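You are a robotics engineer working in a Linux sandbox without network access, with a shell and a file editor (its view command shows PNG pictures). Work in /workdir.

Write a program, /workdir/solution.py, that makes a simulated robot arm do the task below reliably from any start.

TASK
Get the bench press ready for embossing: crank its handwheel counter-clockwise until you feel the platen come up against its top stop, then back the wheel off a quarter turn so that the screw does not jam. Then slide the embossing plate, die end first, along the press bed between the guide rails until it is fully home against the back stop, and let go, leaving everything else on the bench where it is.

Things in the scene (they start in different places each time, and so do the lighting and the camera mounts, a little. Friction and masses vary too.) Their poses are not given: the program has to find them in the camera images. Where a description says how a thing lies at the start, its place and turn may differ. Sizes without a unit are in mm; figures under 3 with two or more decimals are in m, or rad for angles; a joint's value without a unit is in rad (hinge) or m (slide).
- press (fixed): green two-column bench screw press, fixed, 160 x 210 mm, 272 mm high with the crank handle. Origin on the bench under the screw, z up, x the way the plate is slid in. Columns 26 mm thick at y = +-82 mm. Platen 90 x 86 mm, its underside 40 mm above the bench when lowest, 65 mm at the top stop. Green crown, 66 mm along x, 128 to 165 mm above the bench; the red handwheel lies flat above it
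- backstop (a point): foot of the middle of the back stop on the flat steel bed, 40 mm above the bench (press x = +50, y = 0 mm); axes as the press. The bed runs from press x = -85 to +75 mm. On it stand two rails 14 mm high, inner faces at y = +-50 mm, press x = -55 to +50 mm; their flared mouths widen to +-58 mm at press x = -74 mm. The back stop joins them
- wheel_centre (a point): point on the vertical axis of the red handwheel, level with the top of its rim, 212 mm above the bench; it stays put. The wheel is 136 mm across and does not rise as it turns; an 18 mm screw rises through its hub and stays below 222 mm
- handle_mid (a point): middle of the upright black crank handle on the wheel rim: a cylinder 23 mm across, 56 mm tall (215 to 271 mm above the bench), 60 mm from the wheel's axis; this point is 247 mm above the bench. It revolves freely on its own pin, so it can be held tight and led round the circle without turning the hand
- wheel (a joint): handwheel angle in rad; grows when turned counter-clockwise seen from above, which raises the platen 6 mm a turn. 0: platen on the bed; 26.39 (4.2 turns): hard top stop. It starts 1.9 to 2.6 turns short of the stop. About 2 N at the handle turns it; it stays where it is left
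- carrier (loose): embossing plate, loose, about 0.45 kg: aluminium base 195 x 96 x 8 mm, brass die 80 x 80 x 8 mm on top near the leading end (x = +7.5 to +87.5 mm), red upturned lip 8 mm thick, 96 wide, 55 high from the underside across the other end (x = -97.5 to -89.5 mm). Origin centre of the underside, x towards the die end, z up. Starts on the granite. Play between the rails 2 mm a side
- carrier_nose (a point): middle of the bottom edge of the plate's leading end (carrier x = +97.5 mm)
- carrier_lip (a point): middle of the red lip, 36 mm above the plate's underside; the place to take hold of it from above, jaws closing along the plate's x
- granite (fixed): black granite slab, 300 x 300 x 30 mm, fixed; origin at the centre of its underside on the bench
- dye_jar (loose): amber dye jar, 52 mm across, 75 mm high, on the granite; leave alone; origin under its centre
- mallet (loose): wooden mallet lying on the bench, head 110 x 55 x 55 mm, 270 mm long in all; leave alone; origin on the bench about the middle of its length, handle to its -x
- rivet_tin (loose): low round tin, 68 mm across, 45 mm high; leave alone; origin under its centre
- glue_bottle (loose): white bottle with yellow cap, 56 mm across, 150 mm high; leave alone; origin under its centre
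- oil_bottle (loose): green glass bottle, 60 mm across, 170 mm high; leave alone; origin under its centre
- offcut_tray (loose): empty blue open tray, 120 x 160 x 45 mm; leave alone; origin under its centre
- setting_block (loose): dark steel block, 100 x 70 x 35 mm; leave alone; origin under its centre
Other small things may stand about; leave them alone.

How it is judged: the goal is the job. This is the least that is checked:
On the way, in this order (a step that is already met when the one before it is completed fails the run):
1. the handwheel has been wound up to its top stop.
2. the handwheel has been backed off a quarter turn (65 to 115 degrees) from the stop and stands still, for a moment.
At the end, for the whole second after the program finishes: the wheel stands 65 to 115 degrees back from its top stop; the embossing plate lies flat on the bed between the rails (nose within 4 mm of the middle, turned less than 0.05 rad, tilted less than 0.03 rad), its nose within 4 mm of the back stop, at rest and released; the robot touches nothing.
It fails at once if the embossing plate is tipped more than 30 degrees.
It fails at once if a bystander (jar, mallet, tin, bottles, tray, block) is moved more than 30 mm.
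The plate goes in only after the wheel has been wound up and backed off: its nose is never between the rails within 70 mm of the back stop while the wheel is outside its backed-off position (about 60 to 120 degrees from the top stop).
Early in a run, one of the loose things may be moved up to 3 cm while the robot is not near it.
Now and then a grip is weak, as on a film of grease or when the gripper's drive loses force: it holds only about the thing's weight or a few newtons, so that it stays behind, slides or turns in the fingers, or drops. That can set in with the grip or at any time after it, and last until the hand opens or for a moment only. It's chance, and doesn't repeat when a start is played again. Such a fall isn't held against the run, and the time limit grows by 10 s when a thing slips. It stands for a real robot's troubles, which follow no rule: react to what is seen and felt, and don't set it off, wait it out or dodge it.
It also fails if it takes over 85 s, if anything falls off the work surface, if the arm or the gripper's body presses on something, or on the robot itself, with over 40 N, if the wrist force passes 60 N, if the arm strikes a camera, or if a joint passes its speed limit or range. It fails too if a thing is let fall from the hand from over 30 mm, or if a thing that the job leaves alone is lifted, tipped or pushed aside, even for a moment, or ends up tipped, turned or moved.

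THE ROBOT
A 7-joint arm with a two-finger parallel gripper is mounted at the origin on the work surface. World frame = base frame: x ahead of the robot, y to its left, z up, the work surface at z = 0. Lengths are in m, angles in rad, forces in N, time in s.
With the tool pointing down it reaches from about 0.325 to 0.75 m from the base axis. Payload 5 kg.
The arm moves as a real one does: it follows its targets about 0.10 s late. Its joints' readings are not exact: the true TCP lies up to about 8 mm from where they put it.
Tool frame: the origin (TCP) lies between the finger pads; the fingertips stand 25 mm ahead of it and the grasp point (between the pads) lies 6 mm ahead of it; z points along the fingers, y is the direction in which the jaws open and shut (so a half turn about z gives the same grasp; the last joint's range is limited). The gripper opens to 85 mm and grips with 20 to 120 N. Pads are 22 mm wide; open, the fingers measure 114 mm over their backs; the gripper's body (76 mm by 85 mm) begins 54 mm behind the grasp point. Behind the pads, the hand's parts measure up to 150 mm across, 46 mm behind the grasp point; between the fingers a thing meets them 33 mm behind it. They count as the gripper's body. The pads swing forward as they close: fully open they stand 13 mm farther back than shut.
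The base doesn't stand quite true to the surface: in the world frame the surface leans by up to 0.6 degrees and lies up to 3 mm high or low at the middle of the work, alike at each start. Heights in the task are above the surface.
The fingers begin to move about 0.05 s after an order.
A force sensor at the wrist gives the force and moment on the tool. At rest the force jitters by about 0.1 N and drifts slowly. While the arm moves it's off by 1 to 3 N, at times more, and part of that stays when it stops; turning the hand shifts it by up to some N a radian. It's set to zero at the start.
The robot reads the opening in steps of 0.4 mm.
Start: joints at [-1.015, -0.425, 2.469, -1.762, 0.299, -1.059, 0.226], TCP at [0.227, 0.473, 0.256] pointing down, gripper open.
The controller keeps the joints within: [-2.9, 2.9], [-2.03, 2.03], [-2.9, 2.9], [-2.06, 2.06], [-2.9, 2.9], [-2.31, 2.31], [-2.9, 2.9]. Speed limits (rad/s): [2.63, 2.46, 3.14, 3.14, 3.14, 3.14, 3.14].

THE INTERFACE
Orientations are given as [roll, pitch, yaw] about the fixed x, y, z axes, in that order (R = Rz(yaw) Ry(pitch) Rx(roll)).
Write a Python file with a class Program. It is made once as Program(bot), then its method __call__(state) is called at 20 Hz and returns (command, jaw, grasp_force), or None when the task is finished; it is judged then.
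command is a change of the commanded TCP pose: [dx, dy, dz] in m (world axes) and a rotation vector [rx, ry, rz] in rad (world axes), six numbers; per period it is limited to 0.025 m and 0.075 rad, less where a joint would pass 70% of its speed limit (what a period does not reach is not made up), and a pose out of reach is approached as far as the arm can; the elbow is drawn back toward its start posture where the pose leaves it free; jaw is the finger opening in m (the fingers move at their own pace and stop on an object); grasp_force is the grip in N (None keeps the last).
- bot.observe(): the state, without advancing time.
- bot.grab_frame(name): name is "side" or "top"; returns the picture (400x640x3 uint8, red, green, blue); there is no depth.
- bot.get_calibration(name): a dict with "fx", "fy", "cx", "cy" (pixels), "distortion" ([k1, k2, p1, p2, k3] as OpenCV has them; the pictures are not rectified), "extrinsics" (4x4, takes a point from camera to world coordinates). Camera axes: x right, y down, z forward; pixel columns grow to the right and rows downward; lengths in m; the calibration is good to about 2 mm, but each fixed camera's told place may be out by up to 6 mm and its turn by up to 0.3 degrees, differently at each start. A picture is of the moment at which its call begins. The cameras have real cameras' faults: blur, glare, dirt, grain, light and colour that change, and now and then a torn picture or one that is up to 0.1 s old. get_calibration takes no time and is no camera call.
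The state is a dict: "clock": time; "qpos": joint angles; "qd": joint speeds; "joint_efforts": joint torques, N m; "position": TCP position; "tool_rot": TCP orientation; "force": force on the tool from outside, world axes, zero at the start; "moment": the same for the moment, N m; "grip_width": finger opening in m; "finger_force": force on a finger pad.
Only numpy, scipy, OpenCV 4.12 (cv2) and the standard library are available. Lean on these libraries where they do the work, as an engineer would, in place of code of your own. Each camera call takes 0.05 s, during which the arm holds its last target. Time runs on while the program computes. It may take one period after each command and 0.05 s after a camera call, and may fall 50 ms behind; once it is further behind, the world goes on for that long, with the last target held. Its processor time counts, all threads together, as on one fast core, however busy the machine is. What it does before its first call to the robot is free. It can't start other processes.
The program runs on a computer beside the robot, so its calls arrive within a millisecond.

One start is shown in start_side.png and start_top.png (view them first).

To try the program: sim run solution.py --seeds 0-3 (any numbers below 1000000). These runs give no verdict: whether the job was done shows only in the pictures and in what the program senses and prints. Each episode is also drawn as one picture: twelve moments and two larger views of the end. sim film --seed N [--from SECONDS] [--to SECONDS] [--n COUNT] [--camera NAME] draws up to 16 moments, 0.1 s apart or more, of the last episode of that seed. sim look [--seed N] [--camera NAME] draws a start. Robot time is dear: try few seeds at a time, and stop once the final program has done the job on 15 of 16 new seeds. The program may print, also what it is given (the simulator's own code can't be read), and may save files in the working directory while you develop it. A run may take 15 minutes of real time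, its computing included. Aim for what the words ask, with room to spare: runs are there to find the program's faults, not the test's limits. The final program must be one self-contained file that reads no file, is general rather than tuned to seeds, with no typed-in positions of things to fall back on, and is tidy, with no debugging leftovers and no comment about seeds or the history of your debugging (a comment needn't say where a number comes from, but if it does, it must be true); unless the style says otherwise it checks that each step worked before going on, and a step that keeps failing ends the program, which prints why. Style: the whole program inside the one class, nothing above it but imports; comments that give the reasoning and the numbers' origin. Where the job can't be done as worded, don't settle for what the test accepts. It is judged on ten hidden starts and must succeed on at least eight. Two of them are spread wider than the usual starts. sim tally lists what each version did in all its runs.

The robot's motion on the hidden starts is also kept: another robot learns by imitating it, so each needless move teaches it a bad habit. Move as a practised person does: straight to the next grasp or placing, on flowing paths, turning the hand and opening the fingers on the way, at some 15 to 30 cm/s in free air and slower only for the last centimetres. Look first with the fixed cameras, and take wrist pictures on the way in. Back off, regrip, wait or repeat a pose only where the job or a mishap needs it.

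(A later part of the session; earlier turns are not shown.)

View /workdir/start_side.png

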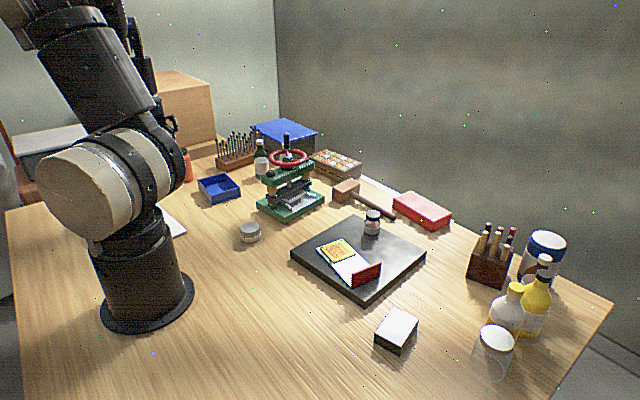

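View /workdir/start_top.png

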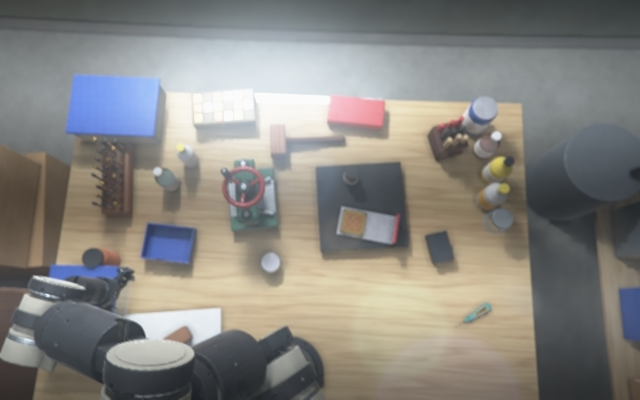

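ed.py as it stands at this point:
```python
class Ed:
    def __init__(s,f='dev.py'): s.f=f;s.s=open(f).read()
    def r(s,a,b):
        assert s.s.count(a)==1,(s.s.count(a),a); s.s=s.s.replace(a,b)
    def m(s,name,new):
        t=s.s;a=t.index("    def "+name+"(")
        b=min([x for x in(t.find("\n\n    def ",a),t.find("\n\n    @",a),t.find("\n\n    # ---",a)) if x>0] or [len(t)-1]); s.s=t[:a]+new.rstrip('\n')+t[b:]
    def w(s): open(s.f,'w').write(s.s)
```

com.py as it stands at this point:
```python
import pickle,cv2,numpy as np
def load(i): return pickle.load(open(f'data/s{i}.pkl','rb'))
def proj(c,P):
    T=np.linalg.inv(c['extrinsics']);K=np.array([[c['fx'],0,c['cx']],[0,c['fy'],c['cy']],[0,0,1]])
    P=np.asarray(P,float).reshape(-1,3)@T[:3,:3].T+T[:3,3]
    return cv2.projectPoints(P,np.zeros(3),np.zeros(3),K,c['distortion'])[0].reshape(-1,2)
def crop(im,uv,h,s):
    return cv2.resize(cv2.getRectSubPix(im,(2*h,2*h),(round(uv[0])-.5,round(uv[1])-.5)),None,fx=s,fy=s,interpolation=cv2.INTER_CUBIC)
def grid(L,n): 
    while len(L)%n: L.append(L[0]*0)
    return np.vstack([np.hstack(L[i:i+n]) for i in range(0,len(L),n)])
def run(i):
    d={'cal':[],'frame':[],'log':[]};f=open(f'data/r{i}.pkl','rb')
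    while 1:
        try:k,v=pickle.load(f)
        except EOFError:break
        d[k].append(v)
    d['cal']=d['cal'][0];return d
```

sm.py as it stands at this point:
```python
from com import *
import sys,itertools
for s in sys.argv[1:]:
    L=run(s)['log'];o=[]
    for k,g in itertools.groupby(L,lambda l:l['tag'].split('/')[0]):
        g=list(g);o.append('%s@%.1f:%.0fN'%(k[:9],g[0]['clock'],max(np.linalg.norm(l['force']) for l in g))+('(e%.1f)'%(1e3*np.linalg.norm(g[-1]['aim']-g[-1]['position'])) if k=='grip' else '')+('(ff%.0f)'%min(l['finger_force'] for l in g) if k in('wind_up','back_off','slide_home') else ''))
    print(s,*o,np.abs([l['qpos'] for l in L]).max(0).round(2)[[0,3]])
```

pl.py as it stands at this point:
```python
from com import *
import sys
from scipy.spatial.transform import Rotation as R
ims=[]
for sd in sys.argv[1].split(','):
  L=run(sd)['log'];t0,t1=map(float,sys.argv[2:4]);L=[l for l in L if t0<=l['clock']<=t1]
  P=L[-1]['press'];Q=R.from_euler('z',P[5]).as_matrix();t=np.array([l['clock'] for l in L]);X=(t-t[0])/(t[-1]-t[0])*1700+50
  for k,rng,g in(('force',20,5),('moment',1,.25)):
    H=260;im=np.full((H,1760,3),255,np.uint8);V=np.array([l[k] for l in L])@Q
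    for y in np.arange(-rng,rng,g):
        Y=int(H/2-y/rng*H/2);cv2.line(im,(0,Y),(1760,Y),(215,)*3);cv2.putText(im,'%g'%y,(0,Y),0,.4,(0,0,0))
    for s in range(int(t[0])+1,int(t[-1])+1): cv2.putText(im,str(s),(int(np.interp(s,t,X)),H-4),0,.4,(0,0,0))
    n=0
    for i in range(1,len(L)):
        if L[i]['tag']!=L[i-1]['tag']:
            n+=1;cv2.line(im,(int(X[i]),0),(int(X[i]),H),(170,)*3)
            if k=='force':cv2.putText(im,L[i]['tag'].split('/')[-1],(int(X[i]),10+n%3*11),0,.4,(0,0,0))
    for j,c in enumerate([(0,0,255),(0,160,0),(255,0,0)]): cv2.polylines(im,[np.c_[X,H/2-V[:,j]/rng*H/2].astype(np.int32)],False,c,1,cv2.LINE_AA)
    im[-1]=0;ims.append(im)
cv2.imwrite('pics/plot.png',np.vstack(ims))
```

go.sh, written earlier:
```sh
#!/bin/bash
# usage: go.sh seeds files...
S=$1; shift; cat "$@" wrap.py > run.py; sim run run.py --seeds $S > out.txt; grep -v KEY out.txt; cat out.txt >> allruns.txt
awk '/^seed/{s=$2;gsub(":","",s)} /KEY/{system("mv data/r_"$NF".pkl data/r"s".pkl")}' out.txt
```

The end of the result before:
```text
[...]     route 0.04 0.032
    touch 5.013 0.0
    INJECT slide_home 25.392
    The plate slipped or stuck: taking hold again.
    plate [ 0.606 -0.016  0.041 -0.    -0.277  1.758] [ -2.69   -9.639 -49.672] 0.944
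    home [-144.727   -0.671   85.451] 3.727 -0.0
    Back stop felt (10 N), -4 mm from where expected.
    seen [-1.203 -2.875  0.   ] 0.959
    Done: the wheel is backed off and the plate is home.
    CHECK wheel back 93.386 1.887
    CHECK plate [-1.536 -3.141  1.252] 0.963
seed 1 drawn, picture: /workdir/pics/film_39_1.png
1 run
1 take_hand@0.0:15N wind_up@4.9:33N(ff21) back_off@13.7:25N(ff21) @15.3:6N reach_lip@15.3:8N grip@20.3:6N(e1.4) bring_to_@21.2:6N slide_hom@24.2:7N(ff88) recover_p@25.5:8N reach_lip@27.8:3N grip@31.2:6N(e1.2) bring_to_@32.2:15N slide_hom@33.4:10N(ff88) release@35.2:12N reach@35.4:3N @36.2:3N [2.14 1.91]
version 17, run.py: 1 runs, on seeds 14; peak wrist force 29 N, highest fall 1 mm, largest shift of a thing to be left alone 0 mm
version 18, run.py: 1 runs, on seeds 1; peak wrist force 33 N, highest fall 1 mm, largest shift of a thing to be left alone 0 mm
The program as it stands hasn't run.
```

```bash
cd /workdir; grep -v '#DBG' dev.py > solution.py; awk 'length>120{print FILENAME": "FNR}' solution.py; sed -n '/def halt/,$p' solution.py
```

```text
    def halt(self, periods=4):
        for _ in range(periods):
            yield self.step()

    def arch(self, goal, height):
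        """Corners that rise to a height, cross over and come straight down on the goal."""
        first, last = np.r_[self.aim[:2], height], np.r_[goal[:2], height]
        return [first, first + 0.3 * (last - first), first + 0.8 * (last - first), last, (last + goal) / 2, goal]

    def curve(self, corners):
        """A smooth path from the target that rounds the corners: points, lengths run, share of the turn made."""
        control = np.array([self.aim, *corners])
        degree = min(2, len(corners))
        knots = np.pad(np.linspace(0, 1, len(control) - degree + 1), degree, mode="edge")
        points = BSpline(knots, control, degree)(np.linspace(0, 1, 150))
        run = np.r_[0, np.cumsum(np.linalg.norm(np.diff(points, axis=0), axis=1) + 1e-8)]
        return points, run, self.ease(run / (0.85 * run[-1]))

    def travel(self, corners, rot, speed=0.3, end_speed=0.0, abort=lambda: False):
        """Follow a curve, turning the hand on the way. False if aborted or if something is touched."""
        points, run, turned = self.curve(corners)
        start_rot, start_force = self.aim_rot, self.force
        turn = (rot * start_rot.inv()).as_rotvec()
        # Speed within 1.3 rad/s of turning, 0.8 m/s2 in bends, 0.7 speeding up and 0.35 slowing down.
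        bend = np.linalg.norm(np.gradient(np.gradient(points, run, axis=0), run, axis=0), axis=1)
        cap = np.minimum(min(speed, 0.73 * run[-1] / (np.linalg.norm(turn) + 1e-6)) ** 2, 0.8 / (bend + 1e-6) + 4e-4)
        cap[0], cap[-1] = min(cap[0], self.speed ** 2), end_speed ** 2
        ahead = run[None] - run[:, None]
        pace = np.sqrt((cap + 2 * np.where(ahead > 0, 0.35, -0.7) * ahead).min(1))
        times = np.r_[0, np.cumsum(2 * np.diff(run) / (pace[1:] + pace[:-1]))]
        times *= max(1, np.sqrt(5 * np.linalg.norm(turn)) / times[-1])  # a snatched turn makes the arm sway
        t, tick, throttle = 0, times[-1] / (int(times[-1] / self.DT) + 1) + 1e-9, 1
        while t < times[-1]:
            # Ease off well before a joint reaches the 70% of its speed at which commands are cut short.
            busiest = np.abs(self.state["qd"] / self.JOINT_SPEEDS).max()
            throttle = np.clip(1 - 2 * (busiest - 0.33), 0.4, min(throttle + 0.05, 1))
            t += throttle * tick
            *point, share = (np.interp(t, times, column) for column in (*points.T, turned))
            yield self.step(np.array(point), Rotation.from_rotvec(share * turn) * start_rot)
            if min(np.linalg.norm(self.force - start_force), np.linalg.norm(self.force)) > 14:
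                yield self.step(self.pos)
                return False
            if abort():
                return False
        return True

    def reach(self, corners, rot, **pace):
        """Travel with an empty hand, which should meet nothing."""
        if not (yield from self.travel(corners, rot, **pace)):
            yield from self.travel([self.aim + 0.02 * self.UP], self.aim_rot)
            raise RuntimeError("the hand met something in its way")
        # The arm runs three commands behind. If it is elsewhere some were cut short, and are not made up.
        if np.linalg.norm(self.pos - self.trail[0]) > 0.005:
            yield from self.halt(12)
            self.aim, self.aim_rot = self.pos, Rotation.from_euler("xyz", self.state["tool_rot"])
            yield from self.travel(corners[-1:], rot, speed=0.06)
            if np.linalg.norm(self.pos - self.trail[0]) > 0.005:
                raise RuntimeError("the arm cannot reach where it has to go")

    def grip(self, thickness, squeeze, rise=0.0):
        """Close on a thing. If one finger arrives first, the opening tells how far off centre the hand is."""
        self.squeeze, self.jaw = 20, min(self.jaw, thickness + 0.024)
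        yield from self.halt()
        for _ in range(10):  # a fingertip resting on something would spoil the zero
            if self.state["force"][2] > 4:
                yield self.step(self.aim + 0.001 * self.UP)
        self.tare()
        jaws = self.aim_rot.apply([0, 1, 0])
        centred = False
        while self.jaw > thickness - 0.002:
            push, slack = self.force @ jaws, self.state["grip_width"] - thickness
            if not centred and abs(push) > 1 and slack > 0.003:  # less than turns the wheel
                centred, self.jaw = True, self.state["grip_width"]
                for _ in range(3):
                    yield self.step(self.aim + np.sign(push) * slack / 6 * jaws)
            self.jaw -= 0.003 if self.jaw > thickness + 0.003 else 0.002
            # The arm settles its last mm slowly; it must not do so once the pads have bitten.
            yield self.step(np.r_[self.aim[:2], self.pos[2]] if 0.002 < slack < 0.007 else None)
        self.squeeze, self.jaw = squeeze, 0.0
        for _ in range(3):  # the pads swing forward as they bite: give way to that
            yield self.step(self.aim + 2e-5 * (self.force @ jaws) * jaws + (rise + 6e-6 * self.force[2]) * self.UP)

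    def release(self, opening):
        self.jaw = opening
        for _ in range(20):
            yield self.step()
            if self.state["grip_width"] > opening - 0.008:
                return
        raise RuntimeError("the fingers do not open")

    @staticmethod
    def wrap(angle):
        return (angle + np.pi) % (2 * np.pi) - np.pi

    @staticmethod
    def ease(share):
        share = np.minimum(share, 1)
        return share * share * (3 - 2 * share)

    @staticmethod
    def beyond(value, band):
        return value - np.clip(value, -band, band)

    # ------------------------------------------------------------------ pictures

    def make_camera(self, name):
        cal = self.bot.get_calibration(name)
        K = np.array([[cal["fx"], 0, cal["cx"]], [0, cal["fy"], cal["cy"]], [0, 0, 1]])
        to_world = np.array(cal["extrinsics"])
        maps = cv2.initUndistortRectifyMap(K, np.array(cal["distortion"]), None, K, (640, 400), cv2.CV_32FC1)
        return {"P": K @ np.linalg.inv(to_world)[:3], "eye": to_world[:3, 3], "maps": maps}

    def look(self, names=("top", "side"), frames=3):
        """Take pictures; the median of three is rid of some grain and of a torn one."""
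        for name in names:
            shots = [self.bot.grab_frame(name) for _ in range(frames)]
            a, b, c = shots[0], shots[frames // 2], shots[-1]
            self.develop(self.cams[name], cv2.max(cv2.min(a, b), cv2.min(cv2.max(a, b), c)))

    @staticmethod
    def develop(cam, picture):
        """Turn a picture into cue maps, each scaled by its surroundings so that light and glare drop out."""
        rgb = cv2.remap(picture, *cam["maps"], cv2.INTER_LINEAR, borderMode=cv2.BORDER_REPLICATE)
        rgb = cv2.GaussianBlur(rgb.astype(np.float32), (5, 5), 0.7)
        r, g, b = cv2.split(rgb)
        grey = (r + g + b) / 3
        xx = xy = yy = 0
        for channel in (grey, r - g, 0.5 * (g - b)):
            dx, dy = cv2.Scharr(channel, -1, 1, 0, scale=1 / 32), cv2.Scharr(channel, -1, 0, 1, scale=1 / 32)
            xx, xy, yy = xx + dx * dx, xy + dx * dy, yy + dy * dy
        slope = np.sqrt(xx + yy) + 1e-3
        scale = 2 / (slope * (slope + 2 * cv2.blur(slope, (21, 21)) + 1))
        mean = cv2.blur(grey, (41, 41))
        contrast = cv2.blur(np.abs(grey - mean), (41, 41)) + 3
        cam.update(rgb=rgb,
                   edge=cv2.merge([(xx - yy) * scale, 2 * xy * scale]),  # gradient at doubled angle: no sign
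                   red=np.clip((r - g - np.abs(g - b)) / contrast, 0, 1),
                   green=np.clip(2 * (g - r) / contrast, -1, 1),
                   yellow=np.clip((g - b) / contrast, 0, 1),
                   light=np.clip(0.5 * (grey - mean) / contrast, -1, 1))

    @staticmethod
    def project(cam, points):
        h = points @ cam["P"][:, :3].T + cam["P"][:, 3]
        return h[..., :2] / h[..., 2:]

    def plan_view(self, cue, z, cell):
        """The top camera's cue map over the arm's reach, on the plane at height z, and each cell's place."""
        x, y = np.mgrid[0.1:0.9:cell, -0.75:0.75:cell]
        places = np.dstack([x, y, np.full_like(x, z)])
        cam = self.cams["top"]
        return cv2.remap(cam[cue], self.project(cam, places).astype(np.float32), None, cv2.INTER_LINEAR), places

    # ------------------------------------------------------------------ model fitting
    # A pose is (x, y, z, roll, pitch, yaw). A model is a list of (cue, weight, points, directions):
    # points in the thing's frame at which that cue is expected, and for edges the way they run.

    @staticmethod
    def turn(pose):
        return Rotation.from_euler("xyz", np.asarray(pose)[..., 3:])

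    def eye_in(self, cam, pose):
        return self.turn(pose).inv().apply(cam["eye"] - pose[:3])

    @staticmethod
    def lattice(x, y, z):
        return np.stack(np.meshgrid(x, y, z), -1).reshape(-1, 3)

    @staticmethod
    def radial(angle):
        return np.stack([np.cos(angle), np.sin(angle), np.zeros_like(angle)], -1)

    @staticmethod
    def bearing(vector):
        return np.arctan2(vector[1], vector[0])

    @staticmethod
    def in_sight(points, eye, boxes):
        """Which points no box hides from the eye (slab test, on boxes shrunk by 0.5 mm)."""
        ray = (eye - points)[:, None] + 1e-9
        t0 = (boxes[:, ::2] + 5e-4 - points[:, None]) / ray
        t1 = (boxes[:, 1::2] - 5e-4 - points[:, None]) / ray
        return ~(np.maximum(np.minimum(t0, t1).max(2), 0) < np.maximum(t0, t1).min(2)).any(1)

    def box_edges(self, boxes, eye, step):
        points, directions = [], []
        for box in boxes.reshape(-1, 3, 2):
            for axis, (low, high) in enumerate(box):
                spans = list(box)
                spans[axis] = np.linspace(low, high, int((high - low) / step) + 1)[1:-1]
                points.append(self.lattice(*spans))
                directions.append(np.tile(np.eye(3)[axis], (len(points[-1]), 1)))
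        points, directions = np.vstack(points), np.vstack(directions)
        seen = self.in_sight(points, eye, boxes)
        return points[seen], directions[seen]

    @staticmethod
    def tube_edges(axis, directions, radius, eye):
        """The two outlines of a round bar along the given axis points."""
        directions = np.broadcast_to(directions, axis.shape)
        side = np.cross(directions, eye - axis)
        side *= radius / np.linalg.norm(side, axis=1, keepdims=True)
        return np.vstack([axis + side, axis - side]), np.vstack([directions, directions])

    def score(self, cam, model, poses):
        """How well the picture bears out the model, for each of the poses."""
        A = (cam["P"][:, :3] @ self.turn(poses).as_matrix()).astype(np.float32).reshape(-1, 3)
        t = (poses[:, :3] @ cam["P"][:, :3].T + cam["P"][:, 3]).astype(np.float32)[..., None]
        total = 0
        for cue, weight, points, directions in model:
            h = (A @ points.T.astype(np.float32)).reshape(len(poses), 3, -1) + t
            u, v = h[:, 0] / h[:, 2], h[:, 1] / h[:, 2]
            found = cv2.remap(cam[cue], u, v, cv2.INTER_LINEAR)
            if directions is not None:
                d = (A @ directions.T.astype(np.float32)).reshape(len(poses), 3, -1)
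                du, dv = d[:, 0] - u * d[:, 2], d[:, 1] - v * d[:, 2]
                found = (found[..., 0] * (dv * dv - du * du) - found[..., 1] * 2 * du * dv) / (du * du + dv * dv)
            total = total + weight * found.mean(1)
        return total

    def fit(self, build, pose, spread, cams=None, count=80, rounds=8):
        """Cross-entropy search about a pose; returns the best pose and its score per camera."""
        cams = cams or list(self.cams.values())
        models = [build(self.eye_in(cam, pose)) for cam in cams]
        cov = np.diag(np.square(spread))
        for _ in range(rounds):
            poses = self.rng.multivariate_normal(pose, cov, count)
            poses[0] = pose
            scores = np.mean([self.score(cam, model, poses) for cam, model in zip(cams, models)], 0)
            best = poses[np.argsort(-scores)[:10]]
            pose = best[0]
            cov = 0.25 * cov + 0.5 * (best - pose).T @ (best - pose) / len(best)
        return pose, scores.max()

    # ------------------------------------------------------------------ the things

    def wheel_model(self, eye):
        out = self.radial(np.linspace(0, 2 * np.pi, 36, endpoint=False))
        rim = self.CRANK * out + self.RIM_Z * self.UP
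        return [("red", 0.3, rim, None), ("edge", 0.4, *self.tube_edges(rim, np.cross(self.UP, out), 0.008, eye))]

    def press_model(self, eye):
        foot = self.lattice(np.linspace(-0.075, 0.065, 8), [-0.098, -0.075, 0.075, 0.098], self.PRESS_BOXES[0, 5])
        crown = self.lattice([-0.025, 0.025], np.linspace(-0.095, 0.095, 10), self.PRESS_BOXES[1, 5])
        paint = np.vstack([foot[self.in_sight(foot, eye, self.PRESS_BOXES)], crown])
        return self.wheel_model(eye) + [("green", 0.15, paint, None),
                                        ("edge", 1, *self.box_edges(self.PRESS_BOXES, eye, 0.01))]

    def handle_model(self, eye):
        """The handle on the wheel's x axis; it stands at the end of one of three spokes, and hides the rim."""
        bar = self.lattice(self.CRANK, 0, np.linspace(0.22, 0.265, 10))
        outline = self.tube_edges(bar, self.UP, 0.0115, eye)
        core = self.tube_edges(bar, self.UP, 0.005, eye)[0]
        beside = self.tube_edges(bar, self.UP, 0.018, eye)[0]
        spokes = np.vstack([r * self.radial(np.radians([0, 120, 240])) for r in (0.028, 0.034, 0.040, 0.046)])
        broadside = np.linalg.norm(eye[:2]) / np.linalg.norm(eye)  # seen end-on, its outline says little
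        return [("edge", 2 * broadside, *outline), ("light", -0.6, core, None), ("light", 0.3, beside, None),
                ("red", -0.3, core, None), ("red", 0.7, spokes + 0.2 * self.UP, None)]

    def plate_model(self, eye):
        across = np.linspace(-0.035, 0.035, 5)
        die = self.lattice(np.linspace(0.108, 0.174, 4), across, self.PLATE_BOXES[1, 5])
        bare = self.lattice([0.055, 0.075, 0.09], across, self.PLATE_BOXES[0, 5])
        lip = self.lattice(0, 1.2 * across, [-0.015, -0.005, 0.005])
        return [("edge", 1, *self.box_edges(self.PLATE_BOXES, eye, 0.012)), ("red", 0.25, lip, None),
                ("yellow", 0.2, die, None), ("yellow", -0.2, bare, None)]

    def tail_model(self, eye):
        """The part of the plate that stays outside the press."""
        (_, _, points, directions), lip = self.plate_model(eye)[:2]
        outside = points[:, 0] < 0.06
        return [("edge", 1, points[outside], directions[outside]), lip]

    def hand_model(self, eye):
        """The round gripper body and wrist above the TCP, as measured in the side camera's pictures."""
        parts = [(0.038, 0.095, 0.135), (0.031, 0.17, 0.22)]
        return [("edge", 0.5, *self.tube_edges(self.lattice(0, 0, np.linspace(low, high, 12)), self.UP, radius, eye))
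                for radius, low, high in parts]

    def granite_model(self, eye):
        """A dark square on the lighter bench; its outline is the same from any eye above."""
        out = np.repeat(self.radial(np.arange(4) * np.pi / 2), 8, axis=0)
        along = np.cross(self.UP, out)
        rim = 0.15 * out + np.tile(np.linspace(-0.135, 0.135, 8), 4)[:, None] * along
        return [("edge", 1, rim, along), ("light", -1, rim - 0.012 * out, None), ("light", 1, rim + 0.012 * out, None)]

    def jar_model(self, eye):
        """A white label under a black lid, their sizes read off the pictures."""
        body = self.lattice(0, 0, np.linspace(0.006, 0.04, 6))
        front = self.radial(self.bearing(eye) + np.linspace(-1, 1, 7))
        along = np.cross(self.UP, front)
        foot, lid = self.JAR_RADIUS * front, self.JAR_HEIGHT * self.UP
        return [("edge", 0.8, *self.tube_edges(body, self.UP, self.JAR_RADIUS, eye)),
                ("edge", 0.8, foot + 0.005 * self.UP, along), ("edge", 0.4, foot + 0.038 * self.UP, along),
                ("edge", 0.3, lid - 0.022 * front, along), ("light", 1, foot + 0.022 * self.UP, None),
                ("light", -0.5, lid + 0.012 * front, None), ("light", -0.5, 1.45 * foot, None)]

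    def find_press(self):
        """The press as each camera places it, and the lower of the two scores."""
        cell = 0.004
        red, places = self.plan_view("red", self.RIM_Z, cell)
        ring = cv2.circle(np.zeros((45, 45), np.float32), (22, 22), round(self.CRANK / cell), 1, 3)
        match = cv2.filter2D(red, -1, ring - ring.mean())
        # Under glare other red things can outshine the wheel, so several rings are tried, at every turn.
        poses = []
        for _ in range(8):
            col, row = cv2.minMaxLoc(match)[3]
            cv2.circle(match, (col, row), 25, 0, -1)
            poses += [[*places[row, col, :2], 0, 0, 0, yaw] for yaw in np.radians(np.arange(0, 360, 2))]
        poses = np.array(poses)
        pose = poses[np.argmax(self.score(self.cams["top"], self.press_model(self.UP), poses))]
        # The press is nearly the same from both ends; its mouth is the end towards the plate.
        if self.radial(pose[5]) @ (pose - self.plate)[:3] < 0:
            pose[5] -= np.pi
        views = []
        for cam in self.cams.values():
            rough, _ = self.fit(self.press_model, pose, [0.008, 0.008, 0, 0, 0, 0.05], [cam], 200, 4)
            views.append(self.fit(self.press_model, rough, [0.002, 0.002, 0, 0, 0, 0.02], [cam]))
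            pose = views[0][0]
        return np.array([view[0] for view in views]), min(view[1] for view in views)

    def find_handle(self, low, high):
        """The handle's bearing between the two given, and its score."""
        angles = np.arange(low, high, np.radians(1))
        poses = np.c_[np.tile(self.press[:5], (len(angles), 1)), angles]
        # The outlines depend on the line of sight, so the model is made anew for each short arc.
        scores = np.concatenate([np.mean([self.score(cam, self.handle_model(self.eye_in(cam, arc.mean(0))), arc)
                                          for cam in self.cams.values()], 0) for arc in np.array_split(poses, 18)])
        scores = gaussian_filter1d(scores, 2)
        return angles[np.argmax(scores)], scores.max()

    def hand_error(self, sight):
        """How far the side camera sees the hand to one side of where the joints put it."""
        place = self.bot.observe()["position"]
        self.look(("side",), frames=1)
        cam = self.cams["side"]
        shifts = np.outer(np.arange(-0.016, 0.016, 0.0005), self.radial(sight + np.pi / 2))
        scores = self.score(cam, self.hand_model(cam["eye"] - place), np.pad(place + shifts, ((0, 0), (0, 3))))
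        scores = gaussian_filter1d(scores, 2)
        return shifts[np.argmax(scores)] if scores.max() > 0.4 else np.zeros(3)

    def find_plate(self):
        """Search the whole bench for the plate on its black slab, with a rough sketch of it at every turn."""
        cell = 0.008
        rgb, places = self.plan_view("rgb", self.GRANITE_Z + 0.01, cell)
        x, y = np.mgrid[-15:16, -15:16] * cell
        matches = []
        for yaw in np.radians(np.arange(0, 360, 12)):
            u, v = x * np.cos(yaw) + y * np.sin(yaw) + self.MIDDLE, y * np.cos(yaw) - x * np.sin(yaw)
            sketch = np.zeros((*x.shape, 3), np.float32)
            for box, colour in zip(self.PLATE_BOXES, [(1, 1, 1), (1.2, 0.8, 0), (1.2, 0, 0)]):
                sketch[(box[0] <= u) & (u <= box[1]) & (np.abs(v) <= box[3])] = colour
            near = (np.abs(u - self.MIDDLE) < 0.115) & (np.abs(v) < 0.08)
            sketch[near] -= sketch[near].mean(0)
            _, value, _, (col, row) = cv2.minMaxLoc(cv2.matchTemplate(rgb, sketch, cv2.TM_CCOEFF_NORMED))
            lip = places[row + 15, col + 15] - self.MIDDLE * self.radial(yaw)
            matches.append((value, *lip[:2], self.GRANITE_Z + self.HOLD, 0, 0, yaw))
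        fits = [self.fit(self.plate_model, np.array(match[1:]), [0.008, 0.008, 0, 0, 0, 0.08], [self.cams["top"]], 120)
                for match in sorted(matches)[-5:]]
        return max(fits, key=lambda found: found[1])

    def fit_askew(self, start, stray=0.015, cams=None):
        """Fit a plate that may lie on the bench, on the slab, or leaning from the slab or the bed."""
        lies = [(0, 0), (0, -0.25), (0.03, 0), (0.03, -0.08), (0.035, 0.18), (0.05, 0.27)]  # tail's height, pitch
        fits = [self.fit(self.plate_model, np.r_[start[:2], z + self.HOLD, 0, pitch, start[5]],
                         [stray, stray, 0.005, 0.02, 0.04, 0.02 + 4 * stray], cams, 200, 6) for z, pitch in lies]
        pose, _ = max(fits, key=lambda found: found[1])
        spread = np.array([stray / 6, stray / 6, 0.003, 0.02, 0.02, 0.025])
        pose, _ = self.fit(self.plate_model, pose, spread, cams, 200)
        free = np.abs(pose) >= [0, 0, 0, 0.12, 0.06, 0]  # a smaller tilt is the fit's own error
        return self.fit(self.plate_model, pose * free, spread * free, cams, 200)

    def find_granite(self):
        """The slab is sought under the plate."""
        top = self.cams["top"]
        span = np.arange(-0.12, 0.121, 0.012)
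        tries = self.lattice(span, span, np.radians(np.arange(0, 90, 6)))
        middle = self.plate[:3] + self.MIDDLE * self.radial(self.plate[5]) - self.HOLD * self.UP
        poses = np.r_[middle, 0, 0, 0] + np.insert(tries, [2, 2, 2], 0, axis=1)
        pose = poses[np.argmax(self.score(top, self.granite_model(self.UP), poses))]
        return self.fit(self.granite_model, pose, [0.006, 0.006, 0, 0, 0, 0.05], [top])[0]

    def find_jar(self):
        """The jar stands somewhere on the slab beside the plate."""
        span = np.arange(-0.14, 0.141, 0.004)
        spots = self.granite[:3] + self.turn(self.granite).apply(self.lattice(span, span, 0))
        spots = spots[self.gap_to_plate(spots, self.plate[:3], self.plate[5]) > self.JAR_RADIUS]
        poses = np.pad(spots, ((0, 0), (0, 3)))
        scores = sum(self.score(cam, self.jar_model(cam["eye"] - self.granite[:3]), poses)
                     for cam in self.cams.values())
        return self.fit(self.jar_model, poses[np.argmax(scores)], [0.002, 0.002, 0, 0, 0, 0], rounds=3)[0][:3]

    def gap_to_plate(self, point, lip, yaw):
        """Distance in plan from a point to the outline of a plate with that lip and yaw."""
        along = np.abs(((point - lip) * self.radial(yaw)).sum(-1) - self.MIDDLE) - 0.0975
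        across = np.abs(((point - lip) * self.radial(yaw + np.pi / 2)).sum(-1)) - 0.048
        return np.hypot(np.maximum(along, 0), np.maximum(across, 0))

    def merge_views(self, views):
        """Least-squares meeting of the two rays to the wheel, each good to some 4 mm, at a height good to 2."""
        wheel = self.RIM_Z * self.UP
        A = 4 * np.outer(self.UP, self.UP)
        b = A @ wheel
        for cam, view in zip(self.cams.values(), views):
            ray = view[:3] + wheel - cam["eye"]
            across = np.eye(3) - np.outer(ray, ray) / (ray @ ray)
            A, b = A + across, b + across @ cam["eye"]
        return np.r_[np.linalg.solve(A, b) - wheel, 0, 0, views[:, 5].mean()]

    def align_cameras(self, views, press):
        """Adopt a pose for the press, and shift each camera's picture from its own view to agree with it."""
        self.press, wheel = press, self.RIM_Z * self.UP
        for cam, view in zip(self.cams.values(), views):
            shift = self.project(cam, view[:3] + wheel) - self.project(cam, press[:3] + wheel)
            cam["P"][:2] += np.outer(shift, cam["P"][2])
```

```bash
cd /workdir; python3 - <<'E'
from ed import Ed
e=Ed()
e.r('''            if np.linalg.norm(self.pos - self.trail[0]) > 0.005:
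                raise''','''            if np.linalg.norm(self.pos - self.trail[0]) > 0.008:
                raise''')
e.r("# less than turns the wheel","# 1 N is too little to turn the wheel")
e.r("its score per camera.","its score, averaged over the cameras.")
e.w()
E
grep -v '#DBG' dev.py > solution.py; sim run solution.py --seeds 100-105 | tee fin1.txt; sim tally | tail -2
cat > ends.py <<'E'
import sys,re,cv2
from com import grid
L=[]
for f in sys.argv[1:]:
  for s,p in re.findall(r'seed (\d+) drawn, picture: (\S+)',open(f).read()):
    im=cv2.imread(p);a=cv2.resize(im[810:1040,780:1060],None,fx=2.3,fy=2.3,interpolation=cv2.INTER_CUBIC);cv2.putText(a,s,(5,25),0,.8,(0,255,255),2);L.append(a)
cv2.imwrite('pics/ends.png',grid(L,3))
E
python3 ends.py fin1.txt
```

View /workdir/pics/ends.png

```text
seed 100: ran (28.49 s, 0.19 s of it while the program computed)
  peaks (forces smoothed over 0.04 s; joint_speed as a share of its limit): {'wrist_N': 50.59, 'joint_speed': 0.33}
  printed:
    Top stop felt (15 N), -0 deg from where expected.
    Back stop felt (6 N), +5 mm from where expected.
    Done: the wheel is backed off and the plate is home.
seed 101: ran (28.11 s, 0.16 s of it while the program computed)
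  peaks (forces smoothed over 0.04 s; joint_speed as a share of its limit): {'wrist_N': 37.28, 'joint_speed': 0.49}
  printed:
    Top stop felt (14 N), -2 deg from where expected.
    Back stop felt (10 N), -2 mm from where expected.
    Done: the wheel is backed off and the plate is home.
seed 102: ran (28.01 s, 0.11 s of it while the program computed)
  peaks (forces smoothed over 0.04 s; joint_speed as a share of its limit): {'wrist_N': 30.47, 'joint_speed': 0.5}
  printed:
    Top stop felt (12 N), -0 deg from where expected.
    Back stop felt (9 N), -0 mm from where expected.
    Done: the wheel is backed off and the plate is home.
seed 103: stopped at 10.15 s: the force at the wrist passed 60 N (10.15 s, 0.14 s of it while the program computed)
  peaks (forces smoothed over 0.04 s; joint_speed as a share of its limit): {'wrist_N': 60.97, 'joint_speed': 0.64}
seed 104: ran (27.07 s, 0.12 s of it while the program computed)
  peaks (forces smoothed over 0.04 s; joint_speed as a share of its limit): {'wrist_N': 41.22, 'joint_speed': 0.3}
  printed:
    Top stop felt (14 N), -1 deg from where expected.
    Back stop felt (8 N), +3 mm from where expected.
    Done: the wheel is backed off and the plate is home.
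seed 105: ran (28.52 s, 0.12 s of it while the program computed)
  peaks (forces smoothed over 0.04 s; joint_speed as a share of its limit): {'wrist_N': 39.39, 'joint_speed': 0.56}
  printed:
    Top stop felt (13 N), -3 deg from where expected.
    Back stop felt (8 N), +0 mm from where expected.
    Done: the wheel is backed off and the plate is home.
seed 100 drawn, picture: /workdir/pics/film_45_100.png
seed 101 drawn, picture: /workdir/pics/film_45_101.png
seed 102 drawn, picture: /workdir/pics/film_45_102.png
seed 103 drawn, picture: /workdir/pics/film_45_103.png
seed 104 drawn, picture: /workdir/pics/film_45_104.png
seed 105 drawn, picture: /workdir/pics/film_45_105.png
6 run
version 18, run.py: 1 runs, on seeds 1; peak wrist force 33 N, highest fall 1 mm, largest shift of a thing to be left alone 0 mm
version 19, solution.py as it stands: 6 runs, on seeds 100-105; peak wrist force 61 N, highest fall 0 mm, largest shift of a thing to be left alone 0 mm
```

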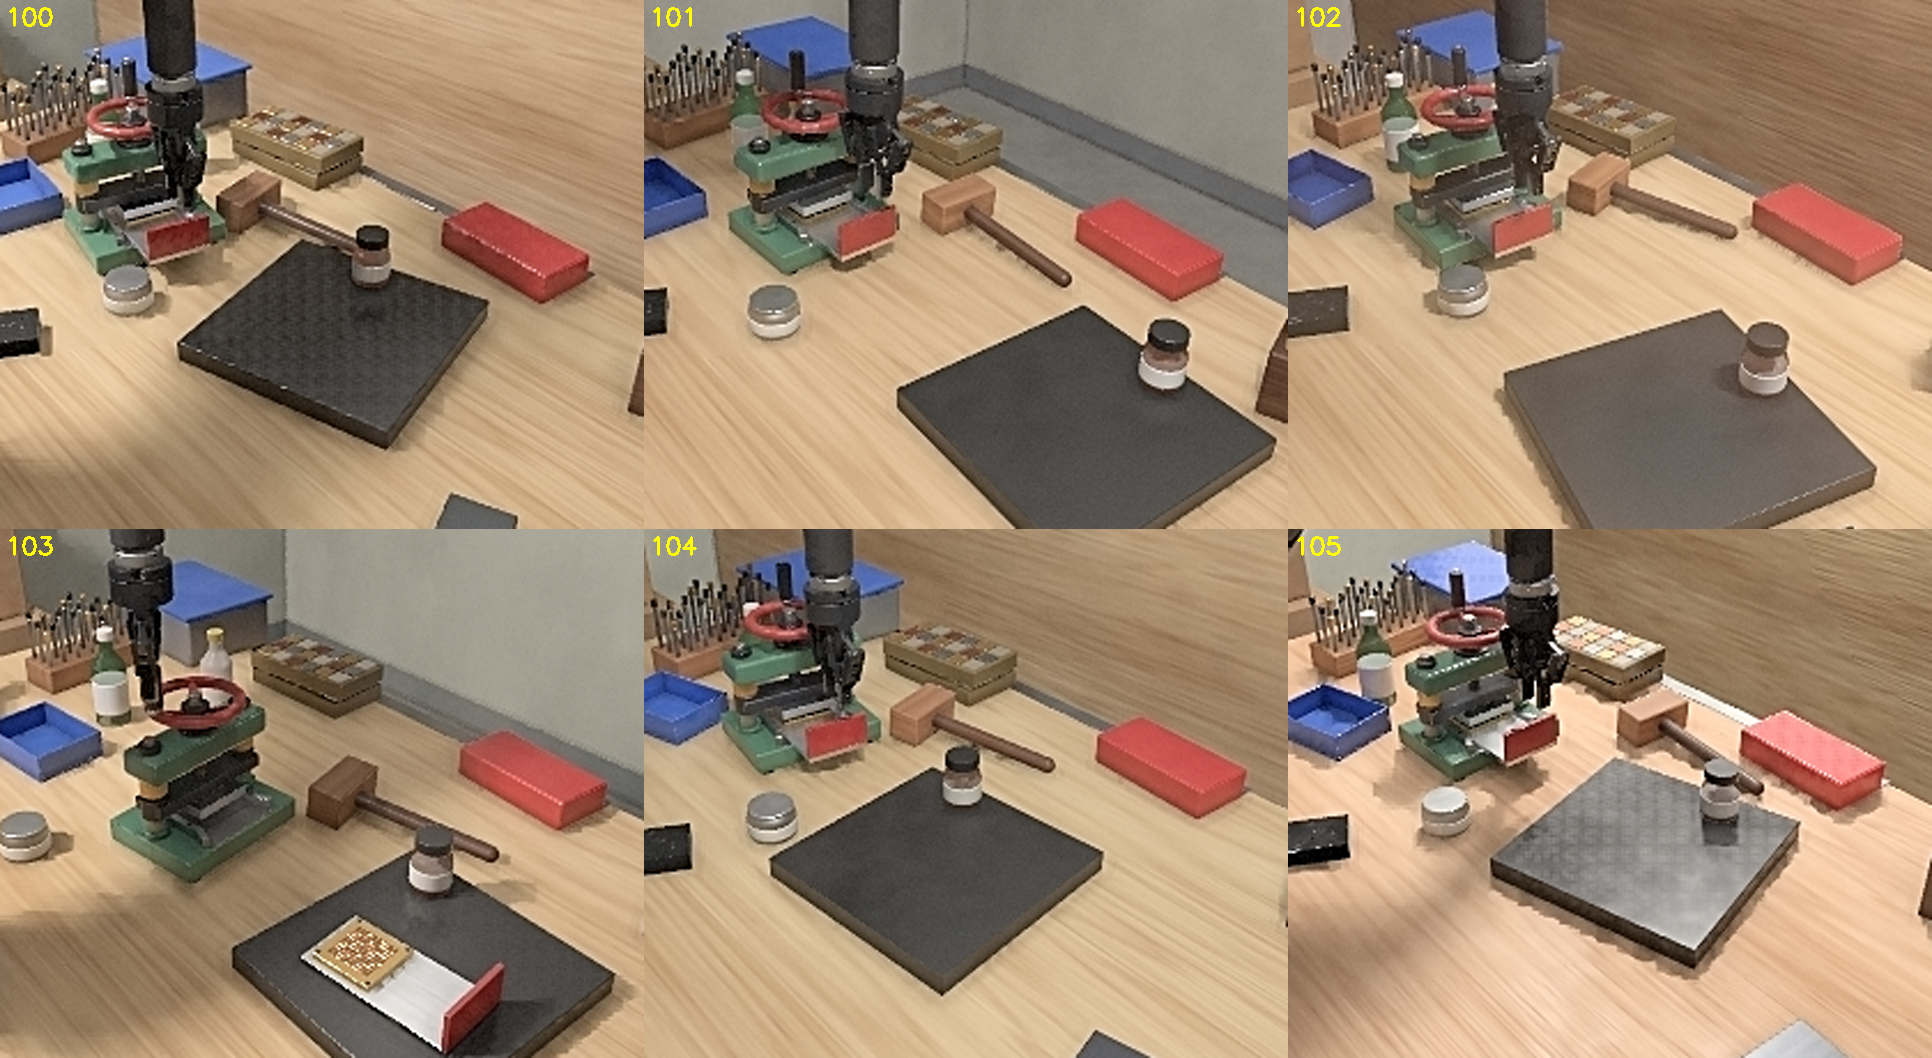

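```bash
cd /workdir; ./go.sh 103 dev.py; ./go.sh 100 dev.py; python3 sm.py 103 100; python3 pl.py 103,100 4 16; python3 - <<'E'
from com import *
np.set_printoptions(precision=2,suppress=True,linewidth=200)
L=run(103)['log'];print(L[-1]['press'],run(100)['log'][-1]['press'])
for l in [l for l in L if l['tag']=='wind_up'][:120:3]: print('%.2f r %.3f'%(l['clock'],np.hypot(*l['position'][:2])),l['qpos'][:4],l['qd'][:4],l['force'].round(0))
E
```

View /workdir/pics/plot.png

```text
seed 103: stopped at 10.14 s: the force at the wrist passed 60 N (10.14 s, 0.14 s of it while the program computed)
  peaks (forces smoothed over 0.04 s; joint_speed as a share of its limit): {'wrist_N': 60.81, 'joint_speed': 0.64}
  printed:
    survey 1.452 0.984 1.712
    hand [-5.245  3.839  0.   ] 1.023
    axis0 [  0.838  -9.861 258.16 ]
seed 103 drawn, picture: /workdir/pics/film_46_103.png
1 run
seed 100: ran (28.47 s, 0.12 s of it while the program computed)
  peaks (forces smoothed over 0.04 s; joint_speed as a share of its limit): {'wrist_N': 50.66, 'joint_speed': 0.33}
  printed:
    survey 1.407 1.004 1.505
    hand [ 1.252 -0.826 -0.   ] 1.127
    axis0 [ -1.199   0.906 257.371]
    stop -0.116 14.566
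    Top stop felt (15 N), -0 deg from where expected.
    plate [ 0.566 -0.289  0.069  0.     0.     1.761] [ 9.396 10.888 -5.684] 1.272
    route 0.0 0.072
    touch 2.578 0.0
    home [-135.707    0.207   87.837] -5.293 -0.0
    Back stop felt (7 N), +5 mm from where expected.
    seen [-4.219  1.317  0.   ] 0.991
    Done: the wheel is backed off and the plate is home.
    CHECK wheel back 91.711 1.385
seed 100 drawn, picture: /workdir/pics/film_47_100.png
1 run
103 take_hand@0.0:7N wind_up@5.3:62N(ff21) [2.09 2.06]
100 take_hand@0.0:24N wind_up@4.7:51N(ff20) back_off@13.5:25N(ff21) @15.1:25N reach_lip@15.1:27N grip@19.1:3N(e0.7) bring_to_@19.9:7N slide_hom@22.7:8N(ff89) release@26.0:16N reach@26.2:3N @27.0:1N [2.89 1.98]
[ 0.47  0.05 -0.    0.    0.    1.75] [0.54 0.23 0.   0.   0.   1.37]
5.29 r 0.526 [-2.08 -0.43  2.45 -1.76] [ 0.   -0.    0.01  0.01] [ 2. -1. -3.]
5.44 r 0.526 [-2.08 -0.43  2.45 -1.76] [-0.   -0.01  0.02  0.02] [ 1. -3. -3.]
5.59 r 0.527 [-2.08 -0.43  2.45 -1.75] [ 0.03 -0.03  0.01  0.03] [-4. -4. -0.]
5.74 r 0.528 [-2.07 -0.44  2.45 -1.75] [ 0.1  -0.02 -0.    0.02] [-5. -3.  9.]
5.89 r 0.528 [-2.05 -0.44  2.45 -1.75] [ 0.17  0.01 -0.01 -0.  ] [-1. -3.  5.]
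6.04 r 0.526 [-2.02 -0.43  2.45 -1.75] [ 0.27  0.06 -0.05 -0.1 ] [ 1. -3. 11.]
6.19 r 0.520 [-1.97 -0.42  2.43 -1.78] [ 0.41  0.17 -0.11 -0.24] [ 3. -1.  5.]
6.34 r 0.509 [-1.9  -0.38  2.41 -1.82] [ 0.54  0.29 -0.19 -0.38] [ 3. -1. -7.]
6.49 r 0.492 [-1.81 -0.33  2.38 -1.89] [ 0.63  0.41 -0.29 -0.49] [  3.  -2. -19.]
6.64 r 0.473 [-1.7  -0.26  2.32 -1.97] [ 0.78  0.56 -0.45 -0.56] [  3.   2. -25.]
6.79 r 0.453 [-1.56 -0.17  2.21 -2.05] [ 1.13  0.29 -1.55 -0.33] [  5. -32. -14.]
6.94 r 0.440 [-1.44 -0.25  1.94 -2.06] [ 0.2  -1.32 -1.3  -0.  ] [ -1.  14. -41.]
7.09 r 0.423 [-1.47 -0.47  1.82 -2.06] [-0.41 -1.36 -0.6   0.  ] [-31.  29.  37.]
7.24 r 0.410 [-1.54 -0.63  1.73 -2.06] [-0.46 -0.71 -0.5   0.  ] [-38.  10. -25.]
7.39 r 0.406 [-1.61 -0.7   1.68 -2.06] [-0.46 -0.29 -0.12  0.  ] [-12.   4. -32.]
7.54 r 0.410 [-1.67 -0.71  1.69 -2.05] [-0.37  0.2   0.2   0.13] [12.  7. 32.]
7.69 r 0.420 [-1.73 -0.67  1.73 -2.02] [-0.47  0.13  0.32  0.24] [-13.  -7.   6.]
7.84 r 0.436 [-1.8  -0.67  1.78 -1.98] [-0.47 -0.03  0.35  0.34] [-7. -6. -3.]
7.99 r 0.456 [-1.87 -0.68  1.84 -1.92] [-0.42 -0.1   0.36  0.41] [-3. -1.  1.]
8.14 r 0.476 [-1.93 -0.7   1.89 -1.86] [-0.3  -0.12  0.32  0.42] [-6.  6.  6.]
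8.29 r 0.495 [-1.96 -0.71  1.94 -1.8 ] [-0.15 -0.07  0.29  0.37] [-7.  3.  8.]
8.44 r 0.510 [-1.98 -0.72  1.98 -1.75] [-0.02 -0.02  0.25  0.28] [-2. -4. -4.]
8.59 r 0.520 [-1.97 -0.72  2.01 -1.72] [0.08 0.   0.19 0.18] [-3. -3. -6.]
8.74 r 0.525 [-1.95 -0.72  2.03 -1.7 ] [0.22 0.04 0.09 0.04] [-1. -4.  1.]
8.89 r 0.524 [-1.91 -0.7   2.04 -1.7 ] [ 0.33  0.1   0.03 -0.11] [-6. -4. -9.]
9.04 r 0.517 [-1.85 -0.69  2.04 -1.73] [ 0.42  0.16 -0.07 -0.25] [-4. -8.  5.]
9.19 r 0.505 [-1.78 -0.66  2.02 -1.78] [ 0.49  0.21 -0.16 -0.37] [ -4.  -9. -10.]
9.34 r 0.488 [-1.71 -0.63  1.99 -1.84] [ 0.52  0.2  -0.28 -0.43] [ -2. -15. -12.]
9.49 r 0.469 [-1.63 -0.6   1.94 -1.9 ] [ 0.49  0.16 -0.38 -0.44] [  4. -17. -11.]
9.64 r 0.449 [-1.56 -0.58  1.88 -1.97] [ 0.39  0.11 -0.41 -0.39] [  7. -10.  -3.]
9.79 r 0.431 [-1.52 -0.57  1.81 -2.02] [ 0.19 -0.   -0.43 -0.3 ] [ 13. -13.   1.]
9.94 r 0.419 [-1.52 -0.59  1.75 -2.05] [-0.25 -0.44 -0.43 -0.09] [ 25. -13. -17.]
10.09 r 0.408 [-1.58 -0.68  1.7  -2.06] [-0.48 -0.56 -0.24 -0.01] [-18.   8.  59.]
```

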